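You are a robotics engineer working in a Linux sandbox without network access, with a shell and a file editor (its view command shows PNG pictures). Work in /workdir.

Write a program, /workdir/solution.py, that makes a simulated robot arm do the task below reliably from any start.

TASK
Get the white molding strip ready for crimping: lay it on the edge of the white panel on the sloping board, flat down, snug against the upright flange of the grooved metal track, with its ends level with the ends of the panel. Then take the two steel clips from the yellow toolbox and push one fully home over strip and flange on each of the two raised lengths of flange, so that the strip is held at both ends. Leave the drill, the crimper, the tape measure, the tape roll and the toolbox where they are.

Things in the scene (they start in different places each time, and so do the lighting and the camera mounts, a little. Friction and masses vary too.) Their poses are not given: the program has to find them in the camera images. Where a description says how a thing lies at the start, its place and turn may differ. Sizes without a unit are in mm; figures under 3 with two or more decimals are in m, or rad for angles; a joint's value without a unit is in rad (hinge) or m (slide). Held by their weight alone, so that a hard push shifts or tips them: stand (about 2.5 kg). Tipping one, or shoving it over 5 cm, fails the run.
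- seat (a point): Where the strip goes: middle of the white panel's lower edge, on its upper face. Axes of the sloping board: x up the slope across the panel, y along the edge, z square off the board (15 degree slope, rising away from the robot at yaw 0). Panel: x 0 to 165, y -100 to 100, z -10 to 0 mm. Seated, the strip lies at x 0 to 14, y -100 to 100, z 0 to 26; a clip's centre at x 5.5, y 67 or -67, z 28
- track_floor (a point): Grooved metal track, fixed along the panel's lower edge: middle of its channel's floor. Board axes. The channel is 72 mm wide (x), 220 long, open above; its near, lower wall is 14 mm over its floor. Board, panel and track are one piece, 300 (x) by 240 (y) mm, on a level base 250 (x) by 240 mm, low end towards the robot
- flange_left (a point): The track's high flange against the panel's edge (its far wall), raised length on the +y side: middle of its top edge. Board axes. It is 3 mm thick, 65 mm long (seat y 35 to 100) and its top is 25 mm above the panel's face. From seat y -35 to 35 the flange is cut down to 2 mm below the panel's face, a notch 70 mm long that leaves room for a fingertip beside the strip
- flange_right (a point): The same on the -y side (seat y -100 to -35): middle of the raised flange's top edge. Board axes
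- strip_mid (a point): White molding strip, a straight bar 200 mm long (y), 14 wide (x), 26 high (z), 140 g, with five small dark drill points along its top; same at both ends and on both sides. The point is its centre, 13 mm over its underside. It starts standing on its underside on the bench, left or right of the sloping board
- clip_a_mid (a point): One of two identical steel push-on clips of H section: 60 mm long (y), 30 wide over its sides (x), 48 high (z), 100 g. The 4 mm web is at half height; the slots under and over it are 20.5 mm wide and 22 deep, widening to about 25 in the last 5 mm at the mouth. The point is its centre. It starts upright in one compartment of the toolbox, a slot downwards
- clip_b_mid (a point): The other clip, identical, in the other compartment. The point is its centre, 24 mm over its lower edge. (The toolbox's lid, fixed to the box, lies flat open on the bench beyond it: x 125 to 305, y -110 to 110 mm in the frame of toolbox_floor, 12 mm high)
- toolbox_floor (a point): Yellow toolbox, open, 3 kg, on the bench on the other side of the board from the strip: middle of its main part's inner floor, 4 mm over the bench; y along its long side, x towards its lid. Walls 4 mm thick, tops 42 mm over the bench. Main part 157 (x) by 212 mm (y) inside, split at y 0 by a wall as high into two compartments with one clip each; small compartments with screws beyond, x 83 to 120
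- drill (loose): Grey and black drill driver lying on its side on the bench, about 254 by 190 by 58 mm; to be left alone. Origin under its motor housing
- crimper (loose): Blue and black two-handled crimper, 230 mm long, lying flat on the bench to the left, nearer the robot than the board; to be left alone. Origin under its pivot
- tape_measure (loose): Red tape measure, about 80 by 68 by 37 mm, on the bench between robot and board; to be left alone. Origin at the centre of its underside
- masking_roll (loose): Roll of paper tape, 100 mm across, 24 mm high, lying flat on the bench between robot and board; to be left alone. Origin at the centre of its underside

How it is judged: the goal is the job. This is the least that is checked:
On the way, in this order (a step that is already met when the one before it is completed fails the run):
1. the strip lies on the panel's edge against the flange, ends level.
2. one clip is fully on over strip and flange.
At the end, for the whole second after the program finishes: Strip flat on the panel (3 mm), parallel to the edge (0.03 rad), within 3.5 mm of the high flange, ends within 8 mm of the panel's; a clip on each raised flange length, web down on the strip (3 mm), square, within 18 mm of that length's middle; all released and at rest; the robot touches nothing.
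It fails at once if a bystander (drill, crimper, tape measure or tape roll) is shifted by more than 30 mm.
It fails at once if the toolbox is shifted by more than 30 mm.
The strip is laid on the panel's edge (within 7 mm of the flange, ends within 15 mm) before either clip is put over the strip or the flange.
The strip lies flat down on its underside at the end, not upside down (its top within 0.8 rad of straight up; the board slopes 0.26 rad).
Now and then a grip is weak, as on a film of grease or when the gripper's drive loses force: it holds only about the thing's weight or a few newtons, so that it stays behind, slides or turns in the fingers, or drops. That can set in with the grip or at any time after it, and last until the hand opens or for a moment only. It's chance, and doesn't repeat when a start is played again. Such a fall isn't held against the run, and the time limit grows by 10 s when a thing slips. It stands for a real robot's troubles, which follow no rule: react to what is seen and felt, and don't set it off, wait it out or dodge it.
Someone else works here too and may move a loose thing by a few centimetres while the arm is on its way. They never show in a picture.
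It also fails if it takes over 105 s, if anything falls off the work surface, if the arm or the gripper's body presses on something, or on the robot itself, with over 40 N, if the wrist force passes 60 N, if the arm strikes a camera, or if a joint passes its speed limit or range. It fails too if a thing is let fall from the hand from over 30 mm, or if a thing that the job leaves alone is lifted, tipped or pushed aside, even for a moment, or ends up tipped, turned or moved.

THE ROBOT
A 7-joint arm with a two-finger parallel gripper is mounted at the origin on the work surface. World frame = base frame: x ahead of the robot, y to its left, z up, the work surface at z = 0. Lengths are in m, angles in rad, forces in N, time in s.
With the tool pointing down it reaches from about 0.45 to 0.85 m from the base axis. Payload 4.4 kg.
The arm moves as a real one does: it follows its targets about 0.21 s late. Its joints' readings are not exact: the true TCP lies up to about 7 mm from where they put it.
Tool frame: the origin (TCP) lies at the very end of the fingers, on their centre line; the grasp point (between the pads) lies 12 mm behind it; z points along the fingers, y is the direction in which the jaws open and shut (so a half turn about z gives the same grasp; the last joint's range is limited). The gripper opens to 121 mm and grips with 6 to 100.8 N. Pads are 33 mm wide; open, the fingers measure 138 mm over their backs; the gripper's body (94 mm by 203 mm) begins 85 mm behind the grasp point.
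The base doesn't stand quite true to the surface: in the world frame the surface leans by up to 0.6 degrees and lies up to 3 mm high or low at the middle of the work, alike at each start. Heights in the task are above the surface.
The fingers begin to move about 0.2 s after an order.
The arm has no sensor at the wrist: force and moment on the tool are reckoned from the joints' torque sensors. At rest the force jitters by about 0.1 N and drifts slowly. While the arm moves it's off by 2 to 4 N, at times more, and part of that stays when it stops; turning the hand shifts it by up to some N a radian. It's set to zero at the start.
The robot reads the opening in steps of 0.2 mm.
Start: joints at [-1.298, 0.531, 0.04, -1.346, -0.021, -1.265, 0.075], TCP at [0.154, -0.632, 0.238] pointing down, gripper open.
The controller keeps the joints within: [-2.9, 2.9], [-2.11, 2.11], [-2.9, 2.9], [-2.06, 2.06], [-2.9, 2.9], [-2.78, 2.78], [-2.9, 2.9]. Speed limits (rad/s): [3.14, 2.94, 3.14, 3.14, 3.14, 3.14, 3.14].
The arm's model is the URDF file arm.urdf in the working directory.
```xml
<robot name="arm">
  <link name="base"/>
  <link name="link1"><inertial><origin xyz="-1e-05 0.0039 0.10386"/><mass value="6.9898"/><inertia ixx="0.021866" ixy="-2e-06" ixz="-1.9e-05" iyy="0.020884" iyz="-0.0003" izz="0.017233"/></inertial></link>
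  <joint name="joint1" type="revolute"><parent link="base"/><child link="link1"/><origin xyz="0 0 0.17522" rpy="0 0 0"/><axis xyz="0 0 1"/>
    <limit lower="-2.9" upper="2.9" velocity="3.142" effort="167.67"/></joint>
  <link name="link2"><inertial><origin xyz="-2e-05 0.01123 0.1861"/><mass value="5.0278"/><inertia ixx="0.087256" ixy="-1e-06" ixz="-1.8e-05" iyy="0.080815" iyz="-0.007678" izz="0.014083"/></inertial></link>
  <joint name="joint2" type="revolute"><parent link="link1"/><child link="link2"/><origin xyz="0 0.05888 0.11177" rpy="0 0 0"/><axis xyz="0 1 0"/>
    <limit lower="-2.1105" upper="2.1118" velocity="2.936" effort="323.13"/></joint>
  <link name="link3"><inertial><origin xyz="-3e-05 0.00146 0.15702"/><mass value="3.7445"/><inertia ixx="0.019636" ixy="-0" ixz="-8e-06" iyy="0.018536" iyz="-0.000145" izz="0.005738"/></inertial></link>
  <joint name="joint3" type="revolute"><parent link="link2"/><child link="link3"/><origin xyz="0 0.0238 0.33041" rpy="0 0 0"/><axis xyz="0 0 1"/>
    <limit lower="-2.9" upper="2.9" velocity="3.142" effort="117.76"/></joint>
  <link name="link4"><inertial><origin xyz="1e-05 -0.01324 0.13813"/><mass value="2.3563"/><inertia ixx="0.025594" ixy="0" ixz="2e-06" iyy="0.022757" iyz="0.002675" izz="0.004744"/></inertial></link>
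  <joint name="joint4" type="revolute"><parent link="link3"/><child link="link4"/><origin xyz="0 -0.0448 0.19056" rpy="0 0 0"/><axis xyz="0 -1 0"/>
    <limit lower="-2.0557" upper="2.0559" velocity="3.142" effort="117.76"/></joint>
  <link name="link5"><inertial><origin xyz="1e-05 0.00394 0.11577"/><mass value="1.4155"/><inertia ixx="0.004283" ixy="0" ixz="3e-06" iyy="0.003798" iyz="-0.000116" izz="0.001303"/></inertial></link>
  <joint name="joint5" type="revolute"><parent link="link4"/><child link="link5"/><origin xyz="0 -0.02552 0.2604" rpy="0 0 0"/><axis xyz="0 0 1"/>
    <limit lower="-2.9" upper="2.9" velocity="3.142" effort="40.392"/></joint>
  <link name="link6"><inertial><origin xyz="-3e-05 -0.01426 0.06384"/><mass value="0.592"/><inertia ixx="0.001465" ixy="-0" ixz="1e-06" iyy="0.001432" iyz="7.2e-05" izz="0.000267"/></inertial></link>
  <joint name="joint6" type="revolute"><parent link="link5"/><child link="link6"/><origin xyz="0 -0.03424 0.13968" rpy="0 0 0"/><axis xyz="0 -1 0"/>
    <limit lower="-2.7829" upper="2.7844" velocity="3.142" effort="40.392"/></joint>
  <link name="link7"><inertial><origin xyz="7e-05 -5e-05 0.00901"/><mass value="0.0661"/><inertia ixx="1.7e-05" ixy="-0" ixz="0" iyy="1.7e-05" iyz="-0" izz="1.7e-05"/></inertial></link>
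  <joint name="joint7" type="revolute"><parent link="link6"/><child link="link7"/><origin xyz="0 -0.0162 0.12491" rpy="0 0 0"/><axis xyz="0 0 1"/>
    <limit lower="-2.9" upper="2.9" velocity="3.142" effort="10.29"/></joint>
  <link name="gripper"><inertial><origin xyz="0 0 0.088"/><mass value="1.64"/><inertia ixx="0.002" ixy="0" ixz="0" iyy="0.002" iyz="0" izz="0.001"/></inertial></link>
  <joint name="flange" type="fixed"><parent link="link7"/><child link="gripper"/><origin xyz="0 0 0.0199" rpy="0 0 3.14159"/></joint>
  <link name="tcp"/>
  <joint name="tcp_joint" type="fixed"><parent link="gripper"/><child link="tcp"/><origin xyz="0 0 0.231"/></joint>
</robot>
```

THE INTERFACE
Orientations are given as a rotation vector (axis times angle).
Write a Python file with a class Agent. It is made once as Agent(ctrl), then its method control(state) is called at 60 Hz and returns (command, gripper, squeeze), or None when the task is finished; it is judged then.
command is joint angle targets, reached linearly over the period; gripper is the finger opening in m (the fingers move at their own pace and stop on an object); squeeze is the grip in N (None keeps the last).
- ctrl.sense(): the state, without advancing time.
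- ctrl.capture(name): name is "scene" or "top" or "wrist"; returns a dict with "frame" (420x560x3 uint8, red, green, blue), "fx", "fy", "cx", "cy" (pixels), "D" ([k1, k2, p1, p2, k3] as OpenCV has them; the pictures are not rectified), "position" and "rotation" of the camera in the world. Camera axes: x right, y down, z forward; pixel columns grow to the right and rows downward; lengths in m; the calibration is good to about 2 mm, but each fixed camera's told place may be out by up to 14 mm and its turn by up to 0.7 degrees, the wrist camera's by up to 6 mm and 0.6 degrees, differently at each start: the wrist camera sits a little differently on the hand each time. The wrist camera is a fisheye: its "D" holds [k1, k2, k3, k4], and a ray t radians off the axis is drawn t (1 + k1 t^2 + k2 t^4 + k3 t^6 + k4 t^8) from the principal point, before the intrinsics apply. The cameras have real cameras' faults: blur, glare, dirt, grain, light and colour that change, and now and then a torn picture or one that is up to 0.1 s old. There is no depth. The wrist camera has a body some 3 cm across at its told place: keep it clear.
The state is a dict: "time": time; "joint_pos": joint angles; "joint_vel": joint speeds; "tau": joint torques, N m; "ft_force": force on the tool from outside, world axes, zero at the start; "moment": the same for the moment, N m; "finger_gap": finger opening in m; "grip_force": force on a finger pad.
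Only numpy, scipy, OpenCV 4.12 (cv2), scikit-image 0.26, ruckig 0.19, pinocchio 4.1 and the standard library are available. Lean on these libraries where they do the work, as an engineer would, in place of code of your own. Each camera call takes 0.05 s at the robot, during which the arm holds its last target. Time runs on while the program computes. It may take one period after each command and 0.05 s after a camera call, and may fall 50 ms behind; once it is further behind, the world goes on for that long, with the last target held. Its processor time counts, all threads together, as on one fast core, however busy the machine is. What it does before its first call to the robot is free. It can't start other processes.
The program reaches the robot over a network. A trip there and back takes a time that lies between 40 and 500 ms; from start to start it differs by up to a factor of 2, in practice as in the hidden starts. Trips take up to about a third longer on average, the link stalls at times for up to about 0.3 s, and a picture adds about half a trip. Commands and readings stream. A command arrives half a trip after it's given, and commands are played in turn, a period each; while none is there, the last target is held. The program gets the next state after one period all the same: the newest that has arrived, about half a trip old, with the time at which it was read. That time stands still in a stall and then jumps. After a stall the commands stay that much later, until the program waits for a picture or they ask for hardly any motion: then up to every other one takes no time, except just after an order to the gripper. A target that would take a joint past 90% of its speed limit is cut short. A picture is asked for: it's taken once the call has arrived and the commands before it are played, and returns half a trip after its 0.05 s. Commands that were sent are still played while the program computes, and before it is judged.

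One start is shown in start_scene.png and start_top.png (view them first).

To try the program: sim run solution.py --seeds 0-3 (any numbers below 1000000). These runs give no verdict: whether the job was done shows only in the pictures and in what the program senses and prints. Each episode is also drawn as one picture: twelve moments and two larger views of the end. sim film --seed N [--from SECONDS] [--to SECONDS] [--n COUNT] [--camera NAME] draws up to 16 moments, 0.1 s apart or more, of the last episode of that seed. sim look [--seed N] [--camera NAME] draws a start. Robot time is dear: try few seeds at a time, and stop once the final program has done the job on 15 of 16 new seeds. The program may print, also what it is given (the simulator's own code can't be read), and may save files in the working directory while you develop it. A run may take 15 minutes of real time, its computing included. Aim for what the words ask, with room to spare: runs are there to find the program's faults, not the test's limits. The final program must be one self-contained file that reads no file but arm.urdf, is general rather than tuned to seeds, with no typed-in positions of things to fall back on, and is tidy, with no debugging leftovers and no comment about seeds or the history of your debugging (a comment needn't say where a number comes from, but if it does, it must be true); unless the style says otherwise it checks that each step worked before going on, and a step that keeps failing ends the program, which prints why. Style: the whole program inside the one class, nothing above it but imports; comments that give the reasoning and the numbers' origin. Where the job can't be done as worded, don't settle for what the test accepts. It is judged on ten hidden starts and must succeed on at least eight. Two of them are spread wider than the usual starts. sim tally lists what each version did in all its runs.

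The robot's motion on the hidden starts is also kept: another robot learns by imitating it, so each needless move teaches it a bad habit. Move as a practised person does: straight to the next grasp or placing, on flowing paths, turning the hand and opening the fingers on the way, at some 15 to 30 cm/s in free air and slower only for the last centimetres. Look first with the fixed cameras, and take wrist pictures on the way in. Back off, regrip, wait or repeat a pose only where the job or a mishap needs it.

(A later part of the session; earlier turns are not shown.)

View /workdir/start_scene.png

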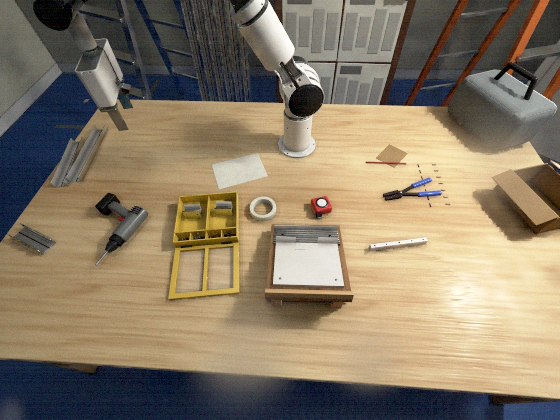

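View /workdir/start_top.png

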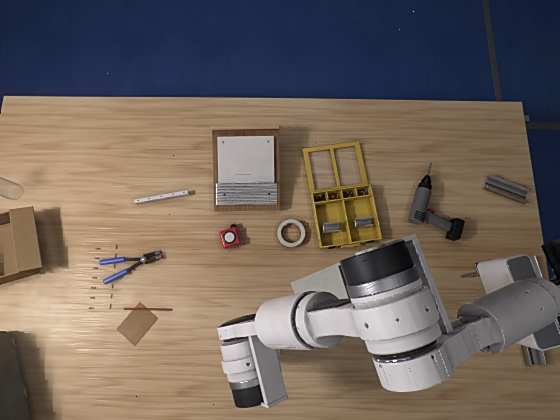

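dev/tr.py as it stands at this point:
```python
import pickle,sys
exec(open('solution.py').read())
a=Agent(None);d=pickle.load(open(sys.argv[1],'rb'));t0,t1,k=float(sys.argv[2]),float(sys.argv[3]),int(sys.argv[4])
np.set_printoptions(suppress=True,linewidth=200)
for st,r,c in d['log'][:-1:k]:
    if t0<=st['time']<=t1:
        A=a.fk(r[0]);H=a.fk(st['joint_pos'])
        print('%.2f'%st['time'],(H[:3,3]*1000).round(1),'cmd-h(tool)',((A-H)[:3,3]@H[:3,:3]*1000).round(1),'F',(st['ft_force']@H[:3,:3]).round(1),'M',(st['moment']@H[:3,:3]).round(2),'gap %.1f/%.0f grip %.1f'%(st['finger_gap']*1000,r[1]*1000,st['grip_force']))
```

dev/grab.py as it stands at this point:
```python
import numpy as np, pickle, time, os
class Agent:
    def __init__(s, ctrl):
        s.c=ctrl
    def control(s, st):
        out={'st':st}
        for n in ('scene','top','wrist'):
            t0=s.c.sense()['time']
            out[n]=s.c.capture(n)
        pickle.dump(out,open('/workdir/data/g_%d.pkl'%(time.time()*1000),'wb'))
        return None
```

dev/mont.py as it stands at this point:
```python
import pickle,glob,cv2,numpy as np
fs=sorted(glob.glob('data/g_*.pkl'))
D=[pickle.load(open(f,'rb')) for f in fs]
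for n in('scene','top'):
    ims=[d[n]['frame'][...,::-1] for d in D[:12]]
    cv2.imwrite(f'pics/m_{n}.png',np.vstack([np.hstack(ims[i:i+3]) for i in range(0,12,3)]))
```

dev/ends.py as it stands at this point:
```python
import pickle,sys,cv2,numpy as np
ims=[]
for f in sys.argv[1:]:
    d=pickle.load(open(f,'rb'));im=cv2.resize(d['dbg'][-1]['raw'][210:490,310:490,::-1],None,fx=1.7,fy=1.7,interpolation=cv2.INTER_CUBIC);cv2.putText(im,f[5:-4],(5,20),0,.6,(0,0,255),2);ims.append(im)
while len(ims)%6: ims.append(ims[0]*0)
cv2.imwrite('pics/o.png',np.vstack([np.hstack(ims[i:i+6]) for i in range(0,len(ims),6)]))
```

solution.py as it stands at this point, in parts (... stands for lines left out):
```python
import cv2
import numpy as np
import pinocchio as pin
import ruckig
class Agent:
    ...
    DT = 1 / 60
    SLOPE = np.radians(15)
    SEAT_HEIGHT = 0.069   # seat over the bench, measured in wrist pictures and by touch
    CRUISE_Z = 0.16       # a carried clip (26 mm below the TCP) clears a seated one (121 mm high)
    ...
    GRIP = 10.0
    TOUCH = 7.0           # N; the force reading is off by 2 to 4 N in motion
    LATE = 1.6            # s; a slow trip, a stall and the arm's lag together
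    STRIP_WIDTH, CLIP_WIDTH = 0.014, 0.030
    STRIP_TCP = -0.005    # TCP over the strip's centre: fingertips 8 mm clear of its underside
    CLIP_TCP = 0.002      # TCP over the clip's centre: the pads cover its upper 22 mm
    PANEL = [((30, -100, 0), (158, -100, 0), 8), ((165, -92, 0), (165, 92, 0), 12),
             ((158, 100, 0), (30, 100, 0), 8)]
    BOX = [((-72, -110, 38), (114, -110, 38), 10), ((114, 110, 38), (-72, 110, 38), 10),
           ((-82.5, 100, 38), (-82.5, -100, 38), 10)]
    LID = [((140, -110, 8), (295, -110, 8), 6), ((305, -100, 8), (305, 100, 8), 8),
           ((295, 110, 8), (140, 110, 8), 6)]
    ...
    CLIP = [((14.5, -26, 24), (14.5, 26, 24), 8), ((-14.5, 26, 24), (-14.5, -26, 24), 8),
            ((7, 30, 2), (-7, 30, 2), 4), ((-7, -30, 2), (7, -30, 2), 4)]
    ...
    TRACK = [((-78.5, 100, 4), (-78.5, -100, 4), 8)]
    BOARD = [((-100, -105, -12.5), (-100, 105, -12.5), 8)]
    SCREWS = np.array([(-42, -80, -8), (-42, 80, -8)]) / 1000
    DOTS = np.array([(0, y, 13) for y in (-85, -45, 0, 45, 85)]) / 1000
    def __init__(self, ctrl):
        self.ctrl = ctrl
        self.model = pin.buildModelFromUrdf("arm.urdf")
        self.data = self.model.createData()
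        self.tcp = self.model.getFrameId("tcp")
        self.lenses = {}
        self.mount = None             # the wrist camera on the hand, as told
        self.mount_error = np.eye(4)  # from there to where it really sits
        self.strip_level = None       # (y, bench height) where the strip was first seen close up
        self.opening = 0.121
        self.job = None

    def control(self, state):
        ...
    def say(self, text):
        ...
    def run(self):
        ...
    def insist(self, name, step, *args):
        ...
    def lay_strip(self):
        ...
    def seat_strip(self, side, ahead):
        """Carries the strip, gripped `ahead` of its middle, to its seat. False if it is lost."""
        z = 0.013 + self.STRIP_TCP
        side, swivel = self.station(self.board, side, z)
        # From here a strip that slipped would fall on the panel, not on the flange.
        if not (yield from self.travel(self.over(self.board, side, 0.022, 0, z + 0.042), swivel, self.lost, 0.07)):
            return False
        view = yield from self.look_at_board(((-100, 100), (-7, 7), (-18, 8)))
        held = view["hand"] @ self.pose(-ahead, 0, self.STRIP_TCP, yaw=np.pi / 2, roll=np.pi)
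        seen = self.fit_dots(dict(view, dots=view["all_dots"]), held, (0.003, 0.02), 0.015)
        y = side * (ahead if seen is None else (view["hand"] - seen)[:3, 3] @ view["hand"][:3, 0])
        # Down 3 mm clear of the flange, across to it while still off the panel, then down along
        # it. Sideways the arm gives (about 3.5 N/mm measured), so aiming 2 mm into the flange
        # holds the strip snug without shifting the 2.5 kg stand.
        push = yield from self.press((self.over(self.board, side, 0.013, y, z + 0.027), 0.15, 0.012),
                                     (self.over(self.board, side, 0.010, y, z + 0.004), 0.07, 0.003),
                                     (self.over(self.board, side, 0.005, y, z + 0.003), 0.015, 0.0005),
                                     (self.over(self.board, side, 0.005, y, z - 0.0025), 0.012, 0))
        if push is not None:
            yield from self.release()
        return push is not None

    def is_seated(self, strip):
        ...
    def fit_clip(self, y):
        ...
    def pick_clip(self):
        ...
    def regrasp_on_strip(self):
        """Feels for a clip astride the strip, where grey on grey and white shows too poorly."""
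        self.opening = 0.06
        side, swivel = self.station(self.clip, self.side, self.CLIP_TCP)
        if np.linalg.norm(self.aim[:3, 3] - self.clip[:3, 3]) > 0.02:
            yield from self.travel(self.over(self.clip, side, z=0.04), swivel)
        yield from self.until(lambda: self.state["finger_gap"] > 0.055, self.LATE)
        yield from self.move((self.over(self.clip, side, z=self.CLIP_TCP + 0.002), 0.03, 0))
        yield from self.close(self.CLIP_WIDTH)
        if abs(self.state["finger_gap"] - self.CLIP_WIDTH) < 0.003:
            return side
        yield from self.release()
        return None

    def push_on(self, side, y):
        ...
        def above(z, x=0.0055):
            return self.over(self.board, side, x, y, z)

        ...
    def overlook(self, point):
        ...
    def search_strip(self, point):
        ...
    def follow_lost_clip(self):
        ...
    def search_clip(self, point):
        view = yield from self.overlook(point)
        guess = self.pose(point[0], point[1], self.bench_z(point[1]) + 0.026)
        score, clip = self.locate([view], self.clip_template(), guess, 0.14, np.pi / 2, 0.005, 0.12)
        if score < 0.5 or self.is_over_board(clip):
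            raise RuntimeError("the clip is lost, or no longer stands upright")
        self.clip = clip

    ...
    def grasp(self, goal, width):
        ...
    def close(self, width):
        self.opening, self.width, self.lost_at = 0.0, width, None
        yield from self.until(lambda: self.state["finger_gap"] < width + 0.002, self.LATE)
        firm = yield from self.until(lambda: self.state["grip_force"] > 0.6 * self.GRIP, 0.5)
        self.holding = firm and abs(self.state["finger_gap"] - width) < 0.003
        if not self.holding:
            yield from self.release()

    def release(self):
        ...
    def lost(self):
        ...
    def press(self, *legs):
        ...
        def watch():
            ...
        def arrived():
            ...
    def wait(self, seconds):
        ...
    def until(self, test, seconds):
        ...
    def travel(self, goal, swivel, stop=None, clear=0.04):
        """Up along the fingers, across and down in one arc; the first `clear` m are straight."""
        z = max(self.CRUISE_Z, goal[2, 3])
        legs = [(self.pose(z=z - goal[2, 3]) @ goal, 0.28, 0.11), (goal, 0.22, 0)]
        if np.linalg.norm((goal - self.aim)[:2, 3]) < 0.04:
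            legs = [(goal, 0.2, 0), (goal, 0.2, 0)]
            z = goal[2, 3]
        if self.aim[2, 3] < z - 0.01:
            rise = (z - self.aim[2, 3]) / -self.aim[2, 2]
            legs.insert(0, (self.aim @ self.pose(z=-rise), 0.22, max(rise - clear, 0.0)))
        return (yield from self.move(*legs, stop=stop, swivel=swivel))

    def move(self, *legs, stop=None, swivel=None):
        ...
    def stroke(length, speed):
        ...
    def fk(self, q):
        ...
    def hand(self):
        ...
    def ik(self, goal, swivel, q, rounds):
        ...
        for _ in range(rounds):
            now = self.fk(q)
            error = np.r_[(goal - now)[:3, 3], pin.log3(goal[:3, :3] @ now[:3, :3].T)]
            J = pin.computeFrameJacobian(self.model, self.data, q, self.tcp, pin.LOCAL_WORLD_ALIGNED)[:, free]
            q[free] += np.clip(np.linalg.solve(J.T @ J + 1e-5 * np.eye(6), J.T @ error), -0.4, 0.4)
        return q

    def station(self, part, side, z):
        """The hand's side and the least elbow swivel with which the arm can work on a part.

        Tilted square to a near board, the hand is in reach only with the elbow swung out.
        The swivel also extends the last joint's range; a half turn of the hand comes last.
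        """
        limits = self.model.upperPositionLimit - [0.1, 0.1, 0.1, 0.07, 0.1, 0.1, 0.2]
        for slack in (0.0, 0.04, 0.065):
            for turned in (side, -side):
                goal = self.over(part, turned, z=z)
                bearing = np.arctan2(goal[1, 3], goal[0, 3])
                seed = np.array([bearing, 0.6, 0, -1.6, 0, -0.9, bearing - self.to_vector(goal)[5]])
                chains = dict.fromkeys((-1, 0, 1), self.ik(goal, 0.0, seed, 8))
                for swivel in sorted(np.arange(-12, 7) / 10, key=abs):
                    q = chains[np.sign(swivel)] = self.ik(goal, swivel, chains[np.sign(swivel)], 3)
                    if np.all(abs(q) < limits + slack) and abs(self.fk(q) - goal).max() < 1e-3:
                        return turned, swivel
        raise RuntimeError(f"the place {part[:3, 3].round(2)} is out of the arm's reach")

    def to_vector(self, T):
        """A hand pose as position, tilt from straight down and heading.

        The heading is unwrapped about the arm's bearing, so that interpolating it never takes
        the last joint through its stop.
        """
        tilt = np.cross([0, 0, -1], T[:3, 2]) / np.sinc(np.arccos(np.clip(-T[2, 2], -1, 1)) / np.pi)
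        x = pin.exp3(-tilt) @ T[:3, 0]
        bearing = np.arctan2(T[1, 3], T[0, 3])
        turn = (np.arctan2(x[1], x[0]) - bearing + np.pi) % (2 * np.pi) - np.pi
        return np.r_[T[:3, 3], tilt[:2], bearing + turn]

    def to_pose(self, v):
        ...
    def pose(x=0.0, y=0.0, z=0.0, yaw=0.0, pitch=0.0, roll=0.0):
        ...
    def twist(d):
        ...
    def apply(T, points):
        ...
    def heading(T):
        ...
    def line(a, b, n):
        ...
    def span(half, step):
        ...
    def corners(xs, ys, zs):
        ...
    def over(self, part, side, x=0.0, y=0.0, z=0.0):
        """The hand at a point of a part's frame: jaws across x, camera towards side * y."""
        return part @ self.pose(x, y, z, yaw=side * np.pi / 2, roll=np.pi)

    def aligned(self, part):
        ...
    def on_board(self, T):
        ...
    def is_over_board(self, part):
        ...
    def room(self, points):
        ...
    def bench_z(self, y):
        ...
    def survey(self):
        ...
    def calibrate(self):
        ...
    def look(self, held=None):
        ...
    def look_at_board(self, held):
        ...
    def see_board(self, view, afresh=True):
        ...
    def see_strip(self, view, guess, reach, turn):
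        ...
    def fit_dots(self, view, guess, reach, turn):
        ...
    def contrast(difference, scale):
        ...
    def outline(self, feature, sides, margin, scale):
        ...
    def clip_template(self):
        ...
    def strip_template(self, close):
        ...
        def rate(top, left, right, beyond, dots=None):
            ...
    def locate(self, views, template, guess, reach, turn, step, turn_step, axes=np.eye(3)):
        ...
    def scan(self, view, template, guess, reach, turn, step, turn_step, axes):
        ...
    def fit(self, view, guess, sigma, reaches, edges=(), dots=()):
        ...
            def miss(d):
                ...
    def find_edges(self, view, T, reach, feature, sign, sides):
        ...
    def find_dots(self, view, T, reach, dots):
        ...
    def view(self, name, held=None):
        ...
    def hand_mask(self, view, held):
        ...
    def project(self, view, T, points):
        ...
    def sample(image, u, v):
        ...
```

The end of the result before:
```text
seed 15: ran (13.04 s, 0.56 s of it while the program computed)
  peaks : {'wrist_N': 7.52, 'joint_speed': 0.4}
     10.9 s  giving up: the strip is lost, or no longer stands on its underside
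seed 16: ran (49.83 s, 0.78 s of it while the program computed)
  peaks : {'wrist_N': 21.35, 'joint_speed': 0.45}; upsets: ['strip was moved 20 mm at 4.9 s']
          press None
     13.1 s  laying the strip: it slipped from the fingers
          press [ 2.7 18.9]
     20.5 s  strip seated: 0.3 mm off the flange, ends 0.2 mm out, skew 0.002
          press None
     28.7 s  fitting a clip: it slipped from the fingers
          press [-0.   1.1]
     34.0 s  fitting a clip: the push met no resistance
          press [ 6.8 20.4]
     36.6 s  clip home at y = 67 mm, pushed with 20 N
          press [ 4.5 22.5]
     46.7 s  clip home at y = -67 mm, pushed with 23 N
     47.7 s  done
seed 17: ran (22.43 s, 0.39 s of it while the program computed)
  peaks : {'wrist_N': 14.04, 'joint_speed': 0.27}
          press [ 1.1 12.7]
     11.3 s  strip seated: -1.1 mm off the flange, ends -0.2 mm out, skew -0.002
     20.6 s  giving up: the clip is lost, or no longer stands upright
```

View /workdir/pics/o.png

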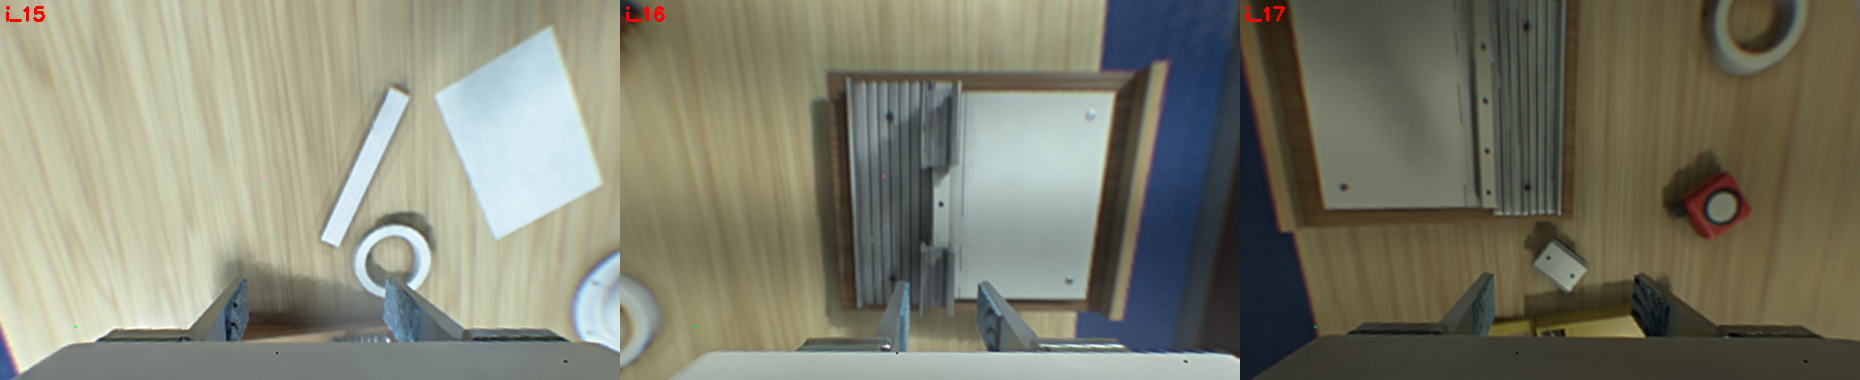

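```bash
cd /workdir; python dev/tr.py data/i_16.pkl 27.2 37 12; sim film --seed 16 --from 27.5 --to 36.5 --n 12 --camera wrist
```

```text
27.30 [ 595.6 -107.5  161.6] cmd-h(tool) [108.3  62.6  16.8] F [ 6.4 -0.7  2.5] M [ 0.53  1.52 -0.63] gap 29.9/0 grip 9.9
27.48 [619.8 -62.5 161.4] cmd-h(tool) [90.3 44.  33.3] F [ 6.1 -0.8  0.3] M [ 0.4   1.32 -0.6 ] gap 29.9/31 grip 9.9
27.68 [646.  -14.9 157.9] cmd-h(tool) [46.3 16.7 29.1] F [ 6.6  0.5 -1. ] M [ 0.17  1.28 -0.66] gap 29.9/0 grip 9.9
27.88 [662.8  18.4 143.3] cmd-h(tool) [12.5  4.  11.6] F [ 6.6  0.1 -0.2] M [ 0.26  1.2  -0.6 ] gap 30.8/0 grip 0.2
28.48 [670.4  29.9 133.6] cmd-h(tool) [ 0.5 -0.6  1. ] F [ 6.2 -0.3 -1.7] M [ 0.32  1.21 -0.62] gap 0.5/0 grip 0.0
28.68 [670.4  30.3 133.2] cmd-h(tool) [ 0.2 -1.3  3. ] F [ 7.3  0.  -0.8] M [ 0.36  1.52 -0.76] gap 0.5/0 grip 0.0
28.88 [670.3  30.5 132. ] cmd-h(tool) [-0.5 -2.1 -1.1] F [ 5.5 -1.3 -1.1] M [ 0.58  1.15 -0.48] gap 0.5/60 grip 0.0
29.05 [670.   31.1 130.4] cmd-h(tool) [-1.2 -1.9 -3.8] F [ 5.9 -0.1 -1.1] M [ 0.37  1.22 -0.6 ] gap 0.5/60 grip 0.0
29.29 [668.1  30.9 131.6] cmd-h(tool) [-0.9 -0.4 -2.1] F [ 7.1 -1.1  0.9] M [ 0.75  1.67 -0.67] gap 23.8/60 grip 0.0
29.48 [667.2  30.2 133.2] cmd-h(tool) [-0.2 -0.  -0.4] F [ 6.1 -0.4 -1.7] M [ 0.31  1.19 -0.6 ] gap 53.7/60 grip 0.0
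29.68 [666.9  30.  133.3] cmd-h(tool) [-0.   0.3  3.5] F [ 6.1 -0.8 -1.6] M [ 0.44  1.22 -0.57] gap 59.8/60 grip 0.0
29.89 [666.9  30.  133.4] cmd-h(tool) [0.  0.2 9.5] F [ 5.8 -0.8 -1.5] M [ 0.46  1.15 -0.52] gap 60.0/60 grip 0.0
30.09 [668.6  30.1 130.1] cmd-h(tool) [-0.2 -0.6 11.9] F [ 6.  -0.3 -1. ] M [ 0.41  1.22 -0.59] gap 60.0/60 grip 0.0
30.27 [669.7  30.1 124.4] cmd-h(tool) [-0.2 -0.2 12.2] F [ 4.2  0.4 -0.7] M [ 0.27  0.84 -0.48] gap 60.0/60 grip 0.0
30.46 [670.9  29.9 119.2] cmd-h(tool) [-0.1  0.  12.8] F [ 6.9 -0.   0.1] M [ 0.44  1.57 -0.75] gap 60.0/60 grip 0.0
30.67 [672.5  29.7 113.3] cmd-h(tool) [-0.  -0.  12.7] F [5.6 2.2 0.6] M [ 0.07  1.32 -0.78] gap 60.0/60 grip 0.0
30.88 [674.2  29.7 107.1] cmd-h(tool) [-0.  -0.   8.5] F [ 4.4  0.4 -1.9] M [ 0.14  0.8  -0.49] gap 60.0/0 grip 0.0
31.08 [675.6  29.5 101.4] cmd-h(tool) [0.  0.1 2.7] F [ 7.5  0.5 -0.5] M [ 0.28  1.58 -0.83] gap 60.0/0 grip 0.0
31.29 [676.2  29.5  99.1] cmd-h(tool) [-0.   0.1  0.3] F [ 5.6 -1.2 -0.7] M [ 0.62  1.19 -0.47] gap 54.4/0 grip 0.0
31.48 [676.4  29.5  99. ] cmd-h(tool) [ 0.  -0.   0.2] F [ 6.2  0.1 -2.4] M [ 0.36  1.24 -0.69] gap 29.9/0 grip 10.0
31.69 [676.4  29.5  99. ] cmd-h(tool) [ 0.4 -0.1  3.5] F [ 6.4  1.4 -2.3] M [-0.    1.29 -0.8 ] gap 29.9/0 grip 10.0
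31.88 [676.6  29.6  98.3] cmd-h(tool) [ 0.9 -0.1  6.3] F [ 5.9  1.1 -2.4] M [ 0.09  1.21 -0.78] gap 29.9/0 grip 10.0
32.07 [677.5  29.6  95.3] cmd-h(tool) [ 0.8 -0.1  3.4] F [ 6.3  0.1 -2.5] M [ 0.24  1.27 -0.73] gap 29.9/0 grip 10.0
32.27 [678.2  29.7  92.5] cmd-h(tool) [ 0.7 -0.1  0.4] F [ 5.8  0.8 -1.6] M [ 0.19  1.22 -0.67] gap 29.9/0 grip 10.0
32.48 [678.2  29.8  92.2] cmd-h(tool) [ 0.6 -0.   0.1] F [ 5.6  0.1 -1.8] M [ 0.33  1.16 -0.67] gap 29.9/0 grip 10.0
32.67 [678.2  30.2  92.1] cmd-h(tool) [0.2 0.  0.1] F [ 4.5  0.9 -1.4] M [ 0.19  0.9  -0.61] gap 29.9/0 grip 10.0
32.88 [678.2  30.3  92.1] cmd-h(tool) [0.1 0.  0. ] F [ 4.1  0.6 -2.3] M [ 0.14  0.76 -0.55] gap 29.9/0 grip 10.0
33.08 [678.2  30.4  92. ] cmd-h(tool) [-0.  0. -0.] F [ 3.6  0.4 -2.4] M [ 0.15  0.66 -0.5 ] gap 29.9/0 grip 10.0
33.26 [678.2  30.4  92.1] cmd-h(tool) [-0.  0.  0.] F [ 3.9  0.5 -2.5] M [ 0.16  0.7  -0.52] gap 29.9/0 grip 10.0
33.48 [678.2  30.4  92.1] cmd-h(tool) [-0.1  0.   0. ] F [ 3.9  0.4 -2.3] M [ 0.2   0.71 -0.52] gap 29.9/0 grip 10.0
33.69 [678.2  30.4  92. ] cmd-h(tool) [-0.   0.1 -0. ] F [ 3.7  0.5 -2.3] M [ 0.17  0.71 -0.5 ] gap 29.9/50 grip 10.0
33.88 [678.2  30.4  92. ] cmd-h(tool) [-0.   0.1 -0. ] F [ 3.7  0.4 -2.3] M [ 0.21  0.68 -0.48] gap 29.9/50 grip 10.0
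34.08 [678.3  30.5  92. ] cmd-h(tool) [-0.1 -0.  -0.1] F [ 4.4  0.6 -1.2] M [ 0.19  0.87 -0.52] gap 48.2/60 grip 0.0
34.26 [678.3  30.5  91.9] cmd-h(tool) [-0.2  0.  -0.1] F [ 4.7  0.2 -1. ] M [ 0.25  0.96 -0.5 ] gap 50.0/60 grip 0.0
34.47 [678.3  30.5  92. ] cmd-h(tool) [-0.1 -0.  -0.6] F [ 4.8  0.4 -1.1] M [ 0.21  0.96 -0.54] gap 58.6/60 grip 0.0
34.67 [678.3  30.5  92. ] cmd-h(tool) [-0.2 -0.  -6.1] F [ 4.6  0.5 -1. ] M [ 0.25  0.96 -0.52] gap 60.0/60 grip 0.0
34.89 [678.1  30.4  92.5] cmd-h(tool) [-0.1  0.  -6.5] F [ 6.1 -0.7 -1. ] M [ 0.43  1.22 -0.57] gap 60.0/0 grip 0.0
35.08 [676.8  30.5  96.8] cmd-h(tool) [-0.   0.2 -2. ] F [ 4.4 -0.1 -1.1] M [ 0.36  0.92 -0.46] gap 60.0/0 grip 0.0
35.27 [676.2  30.5  98.4] cmd-h(tool) [ 0.   0.3 -0.4] F [ 6.8 -0.9 -1.3] M [ 0.5   1.4  -0.65] gap 52.3/0 grip 0.0
35.48 [676.2  30.5  98.5] cmd-h(tool) [-0.   0.4 -0. ] F [ 6.3 -1.1  0.1] M [ 0.57  1.34 -0.6 ] gap 29.9/0 grip 10.0
35.67 [676.2  30.5  98.5] cmd-h(tool) [0.  0.3 3.8] F [ 6.2 -1.2  0. ] M [ 0.62  1.31 -0.57] gap 29.9/0 grip 10.0
35.88 [676.3  30.5  98.5] cmd-h(tool) [-0.   0.2  6.8] F [ 6.7 -1.3  0.1] M [ 0.65  1.42 -0.61] gap 29.9/0 grip 10.0
36.08 [676.8  30.5  97.3] cmd-h(tool) [-0.   0.1  5.5] F [  6.3  -5.8 -20.2] M [ 1.93  1.41 -0.57] gap 29.9/0 grip 10.0
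36.29 [677.5  30.4  94.8] cmd-h(tool) [0.  0.1 2.8] F [  6.9  -6.3 -21.1] M [ 1.99  1.47 -0.65] gap 29.9/50 grip 10.0
36.48 [677.6  30.4  94.5] cmd-h(tool) [0.  0.  2.5] F [  6.7  -6.5 -20.7] M [ 2.01  1.46 -0.67] gap 29.9/50 grip 10.0
36.66 [678.9  30.7  93.6] cmd-h(tool) [-0.4 -1.   0.5] F [ 6.5 -0.2  1.4] M [ 0.54  1.53 -0.7 ] gap 42.6/70 grip 0.0
36.89 [678.8  30.5  92.6] cmd-h(tool) [ -0.1  -0.6 -19.5] F [ 8.4 -1.1  0.1] M [ 0.68  1.86 -0.76] gap 50.0/70 grip 0.0
picture: /workdir/pics/part_0_16.png
```

```bash
cd /workdir; python - <<'E'
s=open('solution.py').read()
s=s.replace('''        yield from self.close(self.CLIP_WIDTH)
        if abs(self.state["finger_gap"] - self.CLIP_WIDTH) < 0.003:
            return side
        yield from self.release()
        return None
''','''        return side if (yield from self.close(self.CLIP_WIDTH)) else None
''')
s=s.replace('''        self.opening, self.width, self.lost_at = 0.0, width, None
''','''        """Returns whether the part is between the pads; lets go again unless it is held firmly."""
        self.opening, self.width, self.lost_at = 0.0, width, None
''')
s=s.replace('''        self.holding = firm and abs(self.state["finger_gap"] - width) < 0.003
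        if not self.holding:
            yield from self.release()
''','''        there = abs(self.state["finger_gap"] - width) < 0.003
        self.holding = firm and there
        if not self.holding:
            yield from self.release()
        return there
''')
s=s.replace("swivel, self.lost, 0.07)","swivel, self.lost, 0.09)").replace("if score < 0.5 or self.is_over_board(clip)","if score < 0.6 or self.is_over_board(clip)")
s=s.replace('''        legs = [(self.pose(z=z - goal[2, 3]) @ goal, 0.28, 0.11), (goal, 0.22, 0)]
        if np.linalg.norm((goal - self.aim)[:2, 3]) < 0.04:
            legs = [(goal, 0.2, 0), (goal, 0.2, 0)]
            z = goal[2, 3]
''','''        if np.linalg.norm((goal - self.aim)[:2, 3]) < 0.04:
            z = goal[2, 3]  # already above the place: nothing to pass over
        legs = [(self.pose(z=z - goal[2, 3]) @ goal, 0.28, 0.11), (goal, 0.22, 0)]
''')
open('solution.py','w').write(s)
E
mkdir -p data/old; mv data/g_* data/old; sim run dev/grab.py --seeds 100-129 | grep -c ran
cat > dev/t12.py <<'E'
import pickle,glob
exec(open('solution.py').read())
np.set_printoptions(suppress=True,linewidth=200,precision=2)
class C:
    def capture(s,n): return s.d[n]
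    def sense(s): return s.d['st']
class A(Agent):
    def locate(s,views,*a,**k):
        r=super().locate(views,*a,**k); s.sc.append(r[0]); return r
    def fit(s,*a,**k):
        r=super().fit(*a,**k); s.sc.append(r[1].mean()); return r
ims=[]
for f in sorted(glob.glob('data/g_*.pkl')):
    c=C();c.d=pickle.load(open(f,'rb'));a=A(c);a.sc=[];a.state=c.d['st'];ok=a.survey(),a.calibrate()
    print(ok,np.array(a.sc),*[np.r_[T[:2,3],a.heading(a.aligned(T))] for T in(a.board,a.box,a.strip)])
    v=a.view('top');im=cv2.remap(c.d['top']['frame'],*a.lenses['top'][1],1)[...,::-1].copy()
    for T,(x0,x1,y,z) in[(a.board,(0,165,100,0)),(a.box,(-82,120,110,38)),(a.strip,(-7,7,100,13))]+[(a.box@k,(-15,15,30,24)) for k in a.clips]:
        cv2.polylines(im,[np.int32(a.project(v,T,np.array([(x0,-y,z),(x1,-y,z),(x1,y,z),(x0,y,z)])/1000)*16)],True,(0,0,255),1,cv2.LINE_AA,4)
    ims.append(im[80:270,80:460])
cv2.imwrite('pics/o.png',np.vstack([np.hstack(ims[i:i+5]) for i in range(0,30,5)]))
E
python dev/t12.py
```

View /workdir/pics/o.png

```text
30
(np.True_, True) [0.89 0.91 0.92 0.77 0.92 0.83 0.91 0.82 0.89 0.94] [ 0.59  0.05 -0.07] [ 0.54 -0.24 -0.  ] [ 0.43  0.27 -0.03]
(np.True_, True) [0.84 0.8  0.94 0.77 0.81 0.8  0.81 0.81 0.78 0.97] [0.61 0.11 0.03] [ 0.54 -0.39  0.03] [ 0.41  0.23 -0.37]
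(np.True_, True) [0.89 0.78 0.91 0.56 0.79 0.77 0.82 0.7  0.76 0.97] [0.6  0.01 0.13] [ 0.49  0.46 -0.1 ] [ 0.44 -0.43  0.29]
(np.True_, True) [0.91 0.81 0.9  0.83 0.81 0.88 0.8  0.84 0.69 0.96] [ 0.63 -0.1  -0.17] [ 0.52  0.24 -0.17] [ 0.57 -0.37  0.24]
(np.True_, True) [0.89 0.75 0.91 0.55 0.79 0.71 0.78 0.75 0.76 0.97] [ 0.55 -0.04 -0.  ] [0.42 0.34 0.37] [ 0.58 -0.29 -0.53]
(np.True_, True) [0.87 0.77 0.95 0.61 0.77 0.8  0.79 0.51 0.76 0.95] [ 0.48  0.02 -0.13] [0.46 0.36 0.03] [ 0.58 -0.33 -0.11]
(np.True_, True) [0.87 0.73 0.88 0.75 0.69 0.82 0.78 0.82 0.72 0.97] [0.59 0.05 0.03] [ 0.42 -0.4   0.03] [ 0.58  0.42 -0.03]
(np.True_, True) [0.87 0.77 0.96 0.77 0.8  0.85 0.83 0.83 0.81 0.95] [ 0.51 -0.02  0.07] [ 0.45 -0.32 -0.07] [0.47 0.31 0.51]
(np.True_, True) [0.86 0.76 0.82 0.77 0.71 0.79 0.71 0.75 0.64 0.97] [ 0.62 -0.08 -0.  ] [ 0.48  0.26 -0.17] [ 0.4  -0.36  0.32]
(np.True_, True) [0.89 0.75 0.93 0.69 0.76 0.76 0.8  0.75 0.76 0.93] [ 0.61 -0.05 -0.03] [ 0.46 -0.46  0.1 ] [0.5  0.24 0.59]
(np.True_, True) [0.83 0.82 0.91 0.77 0.82 0.81 0.73 0.74 0.72 0.97] [ 0.65 -0.03 -0.03] [0.41 0.27 0.17] [ 0.54 -0.38 -0.03]
(np.True_, True) [0.9  0.71 0.93 0.69 0.76 0.88 0.8  0.86 0.8  0.96] [0.61 0.05 0.07] [0.42 0.33 0.33] [ 0.53 -0.43  0.32]
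(np.True_, True) [0.84 0.82 0.95 0.68 0.85 0.75 0.77 0.71 0.75 0.93] [0.66 0.09 0.1 ] [ 0.55 -0.33  0.17] [ 0.45  0.26 -0.11]
(np.True_, True) [0.91 0.84 0.98 0.72 0.86 0.88 0.71 0.86 0.79 0.96] [ 0.55 -0.05  0.07] [ 0.48  0.3  -0.3 ] [ 0.48 -0.43 -0.11]
(np.True_, True) [0.91 0.8  0.91 0.75 0.82 0.81 0.84 0.8  0.84 0.95] [ 0.62 -0.04  0.03] [ 0.52 -0.36 -0.13] [ 0.45  0.41 -0.24]
(np.True_, True) [0.89 0.78 0.92 0.73 0.79 0.76 0.78 0.73 0.75 0.97] [ 0.61  0.04 -0.17] [0.46 0.36 0.1 ] [ 0.6  -0.26 -0.24]
(np.True_, True) [0.82 0.65 0.64 0.66 0.67 0.7  0.77 0.69 0.75 0.95] [ 0.52  0.05 -0.1 ] [ 0.46 -0.4  -0.33] [0.5  0.31 0.13]
(np.True_, True) [0.88 0.85 0.93 0.82 0.87 0.9  0.76 0.88 0.82 0.94] [ 0.52 -0.06 -0.03] [ 0.44 -0.35 -0.1 ] [0.54 0.42 0.03]
(np.True_, True) [0.87 0.79 0.9  0.8  0.58 0.77 0.51 0.76 0.36 0.97] [ 0.67 -0.08 -0.13] [ 0.55  0.27 -0.07] [ 0.47 -0.36 -0.85]
(np.True_, True) [0.89 0.81 0.9  0.53 0.83 0.59 0.83 0.42 0.78 0.95] [ 0.63 -0.    0.13] [ 0.56 -0.29 -0.17] [ 0.58  0.32 -0.21]
(np.True_, True) [0.85 0.81 0.86 0.83 0.79 0.82 0.81 0.81 0.8  0.99] [0.52 0.05 0.03] [ 0.51 -0.34 -0.2 ] [ 0.59  0.38 -0.37]
(np.True_, True) [0.87 0.53 0.92 0.55 0.54 0.7  0.5  0.52 0.49 0.96] [ 0.64 -0.12 -0.1 ] [0.45 0.24 0.07] [ 0.46 -0.35 -0.77]
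(np.True_, True) [0.89 0.72 0.88 0.66 0.76 0.78 0.79 0.71 0.77 0.97] [ 0.69 -0.    0.03] [ 0.53  0.33 -0.2 ] [ 0.58 -0.25  0.27]
(np.True_, True) [0.78 0.55 0.89 0.53 0.58 0.54 0.64 0.37 0.56 0.94] [ 0.46 -0.05 -0.1 ] [ 0.48 -0.37 -0.37] [ 0.57  0.28 -0.53]
(np.True_, True) [0.86 0.84 0.91 0.63 0.84 0.7  0.81 0.67 0.81 1.  ] [ 0.69  0.11 -0.1 ] [ 0.5  -0.26 -0.17] [0.46 0.27 0.13]
(np.True_, True) [0.88 0.6  0.9  0.53 0.63 0.58 0.52 0.51 0.69 0.97] [0.51 0.03 0.1 ] [0.55 0.37 0.03] [ 0.45 -0.27 -0.08]
(np.True_, True) [0.89 0.68 0.87 0.68 0.69 0.77 0.46 0.74 0.47 0.97] [0.56 0.   0.13] [ 0.39  0.4  -0.2 ] [ 0.4  -0.28  0.59]
(np.True_, True) [0.87 0.64 0.93 0.3  0.66 0.52 0.64 0.48 0.56 0.88] [ 0.57 -0.07  0.13] [ 0.48  0.35 -0.  ] [ 0.42 -0.25  0.37]
(np.True_, True) [0.93 0.83 0.85 0.74 0.84 0.76 0.79 0.76 0.85 0.95] [0.55 0.03 0.13] [ 0.48 -0.41  0.13] [ 0.52  0.33 -0.35]
(np.True_, True) [0.89 0.76 0.86 0.77 0.42 0.74 0.44 0.72 0.26 0.96] [ 0.69 -0.09 -0.  ] [ 0.54  0.38 -0.13] [ 0.52 -0.27  0.67]
```

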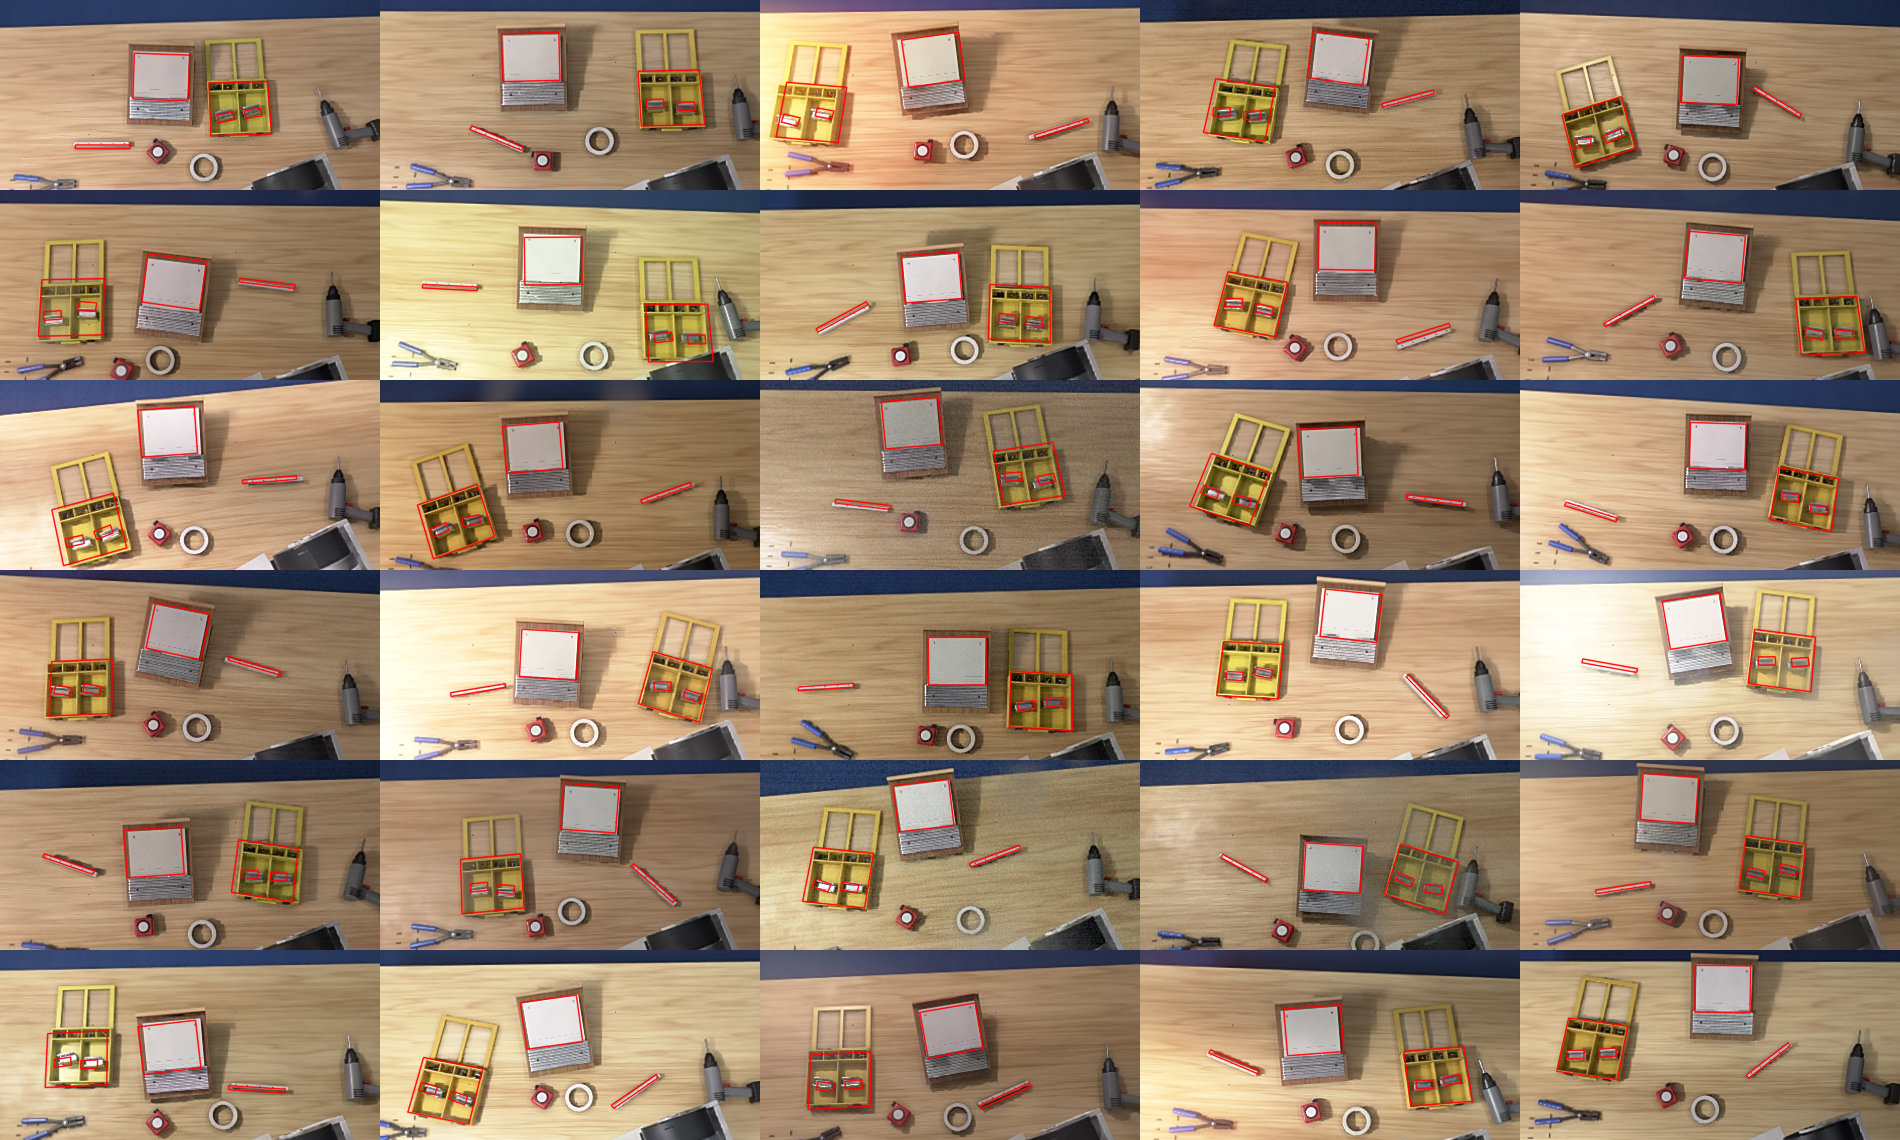

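```bash
cd /workdir; python - <<'E'
s=open('solution.py').read()
a=s.index("    def station(");b=s.index("    def to_vector(")
s=s[:a]+'''    def station(self, part, side, z):
        """The hand's side and the least elbow swivel with which the arm can work on a part.

        Tilted square to a near board, the hand is in reach only with the elbow swung out, and
        on the nearest boards only if it also leans back: a clip's slot has room for 9 degrees.
        The swivel extends the last joint's range too; a half turn of the hand comes last.
        """
        limits = self.model.upperPositionLimit - [0.1, 0.1, 0.1, 0.07, 0.1, 0.1, 0.2]
        leans = np.radians([0, 2, 4, 6] if self.is_over_board(part) else [0])
        for turned in (side, -side):
            for lean in leans:
                self.lean = lean
                goal = self.over(part, turned, z=z)
                bearing = np.arctan2(goal[1, 3], goal[0, 3])
                seed = np.array([bearing, 0.6, 0, -1.6, 0, -0.9, bearing - self.to_vector(goal)[5]])
                # Each swivel starts from the solution for its neighbour nearer to zero.
                last = dict.fromkeys((-1, 0, 1), self.ik(goal, 0.0, seed, 8))
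                for swivel in sorted(np.arange(-11, 7) / 10, key=abs):
                    q = last[np.sign(swivel)] = self.ik(goal, swivel, last[np.sign(swivel)], 3)
                    if np.all(abs(q) < limits) and abs(self.fk(q) - goal).max() < 1e-3:
                        return turned, swivel
        raise RuntimeError(f"the place {part[:3, 3].round(2)} is out of the arm's reach")

'''+s[b:]
s=s.replace("return part @ self.pose(x, y, z, yaw=side * np.pi / 2, roll=np.pi)","return part @ self.pose(x, y, z, pitch=self.lean) @ self.pose(yaw=side * np.pi / 2, roll=np.pi)")
s=s.replace("        self.opening = 0.121\n","        self.lean = 0.0               # of the hand, back from square to the part it works on\n        self.opening = 0.121\n")
s=s.replace('''            return self.over(self.board, side, x, y, z)
''','''            # A leaning clip is centred at its slot's half depth, 15 mm below the TCP.
            return self.over(self.board, side, x + 0.015 * self.lean, y, z)
''')
open('solution.py','w').write(s)
E
python dev/t9.py; sed 's/u(.47,.74)/u(.42,.48)/' dev/t9.py > dev/t9b.py; python dev/t9b.py | cut -c1-220 | tail -40
```

```text
0 2
82 the place [ 0.42 -0.06  0.07] is out of the arm's reach
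83 the place [0.43 0.06 0.07] is out of the arm's reach
85 the place [ 0.44 -0.03  0.07] is out of the arm's reach
86 the place [0.45 0.03 0.07] is out of the arm's reach
87 the place [0.43 0.11 0.07] is out of the arm's reach
88 the place [ 0.44 -0.01  0.07] is out of the arm's reach
90 the place [0.45 0.02 0.07] is out of the arm's reach
94 the place [0.44 0.03 0.07] is out of the arm's reach
95 the place [0.44 0.07 0.07] is out of the arm's reach
96 the place [ 0.44 -0.02  0.07] is out of the arm's reach
97 the place [0.45 0.03 0.07] is out of the arm's reach
98 the place [ 0.45 -0.02  0.07] is out of the arm's reach
100 the place [0.43 0.05 0.07] is out of the arm's reach
105 the place [ 0.43 -0.03  0.07] is out of the arm's reach
106 the place [ 0.42 -0.06  0.07] is out of the arm's reach
107 the place [0.43 0.12 0.07] is out of the arm's reach
108 the place [0.43 0.01 0.07] is out of the arm's reach
109 the place [0.44 0.02 0.07] is out of the arm's reach
110 the place [ 0.44 -0.08  0.07] is out of the arm's reach
114 the place [ 0.45 -0.04  0.07] is out of the arm's reach
116 the place [0.43 0.08 0.07] is out of the arm's reach
118 the place [0.44 0.07 0.07] is out of the arm's reach
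120 the place [0.43 0.09 0.07] is out of the arm's reach
121 the place [ 0.44 -0.04  0.07] is out of the arm's reach
122 the place [0.45 0.02 0.07] is out of the arm's reach
124 the place [ 0.44 -0.    0.07] is out of the arm's reach
125 the place [0.44 0.05 0.07] is out of the arm's reach
127 the place [ 0.44 -0.12  0.07] is out of the arm's reach
128 the place [0.43 0.05 0.07] is out of the arm's reach
129 the place [0.44 0.02 0.07] is out of the arm's reach
131 the place [ 0.42 -0.06  0.07] is out of the arm's reach
132 the place [0.42 0.11 0.07] is out of the arm's reach
134 the place [ 0.44 -0.04  0.07] is out of the arm's reach
137 the place [0.44 0.02 0.07] is out of the arm's reach
138 the place [0.44 0.04 0.07] is out of the arm's reach
139 the place [ 0.43 -0.11  0.07] is out of the arm's reach
140 the place [0.42 0.03 0.07] is out of the arm's reach
141 the place [ 0.43 -0.08  0.07] is out of the arm's reach
143 the place [ 0.44 -0.    0.07] is out of the arm's reach
0 1
```

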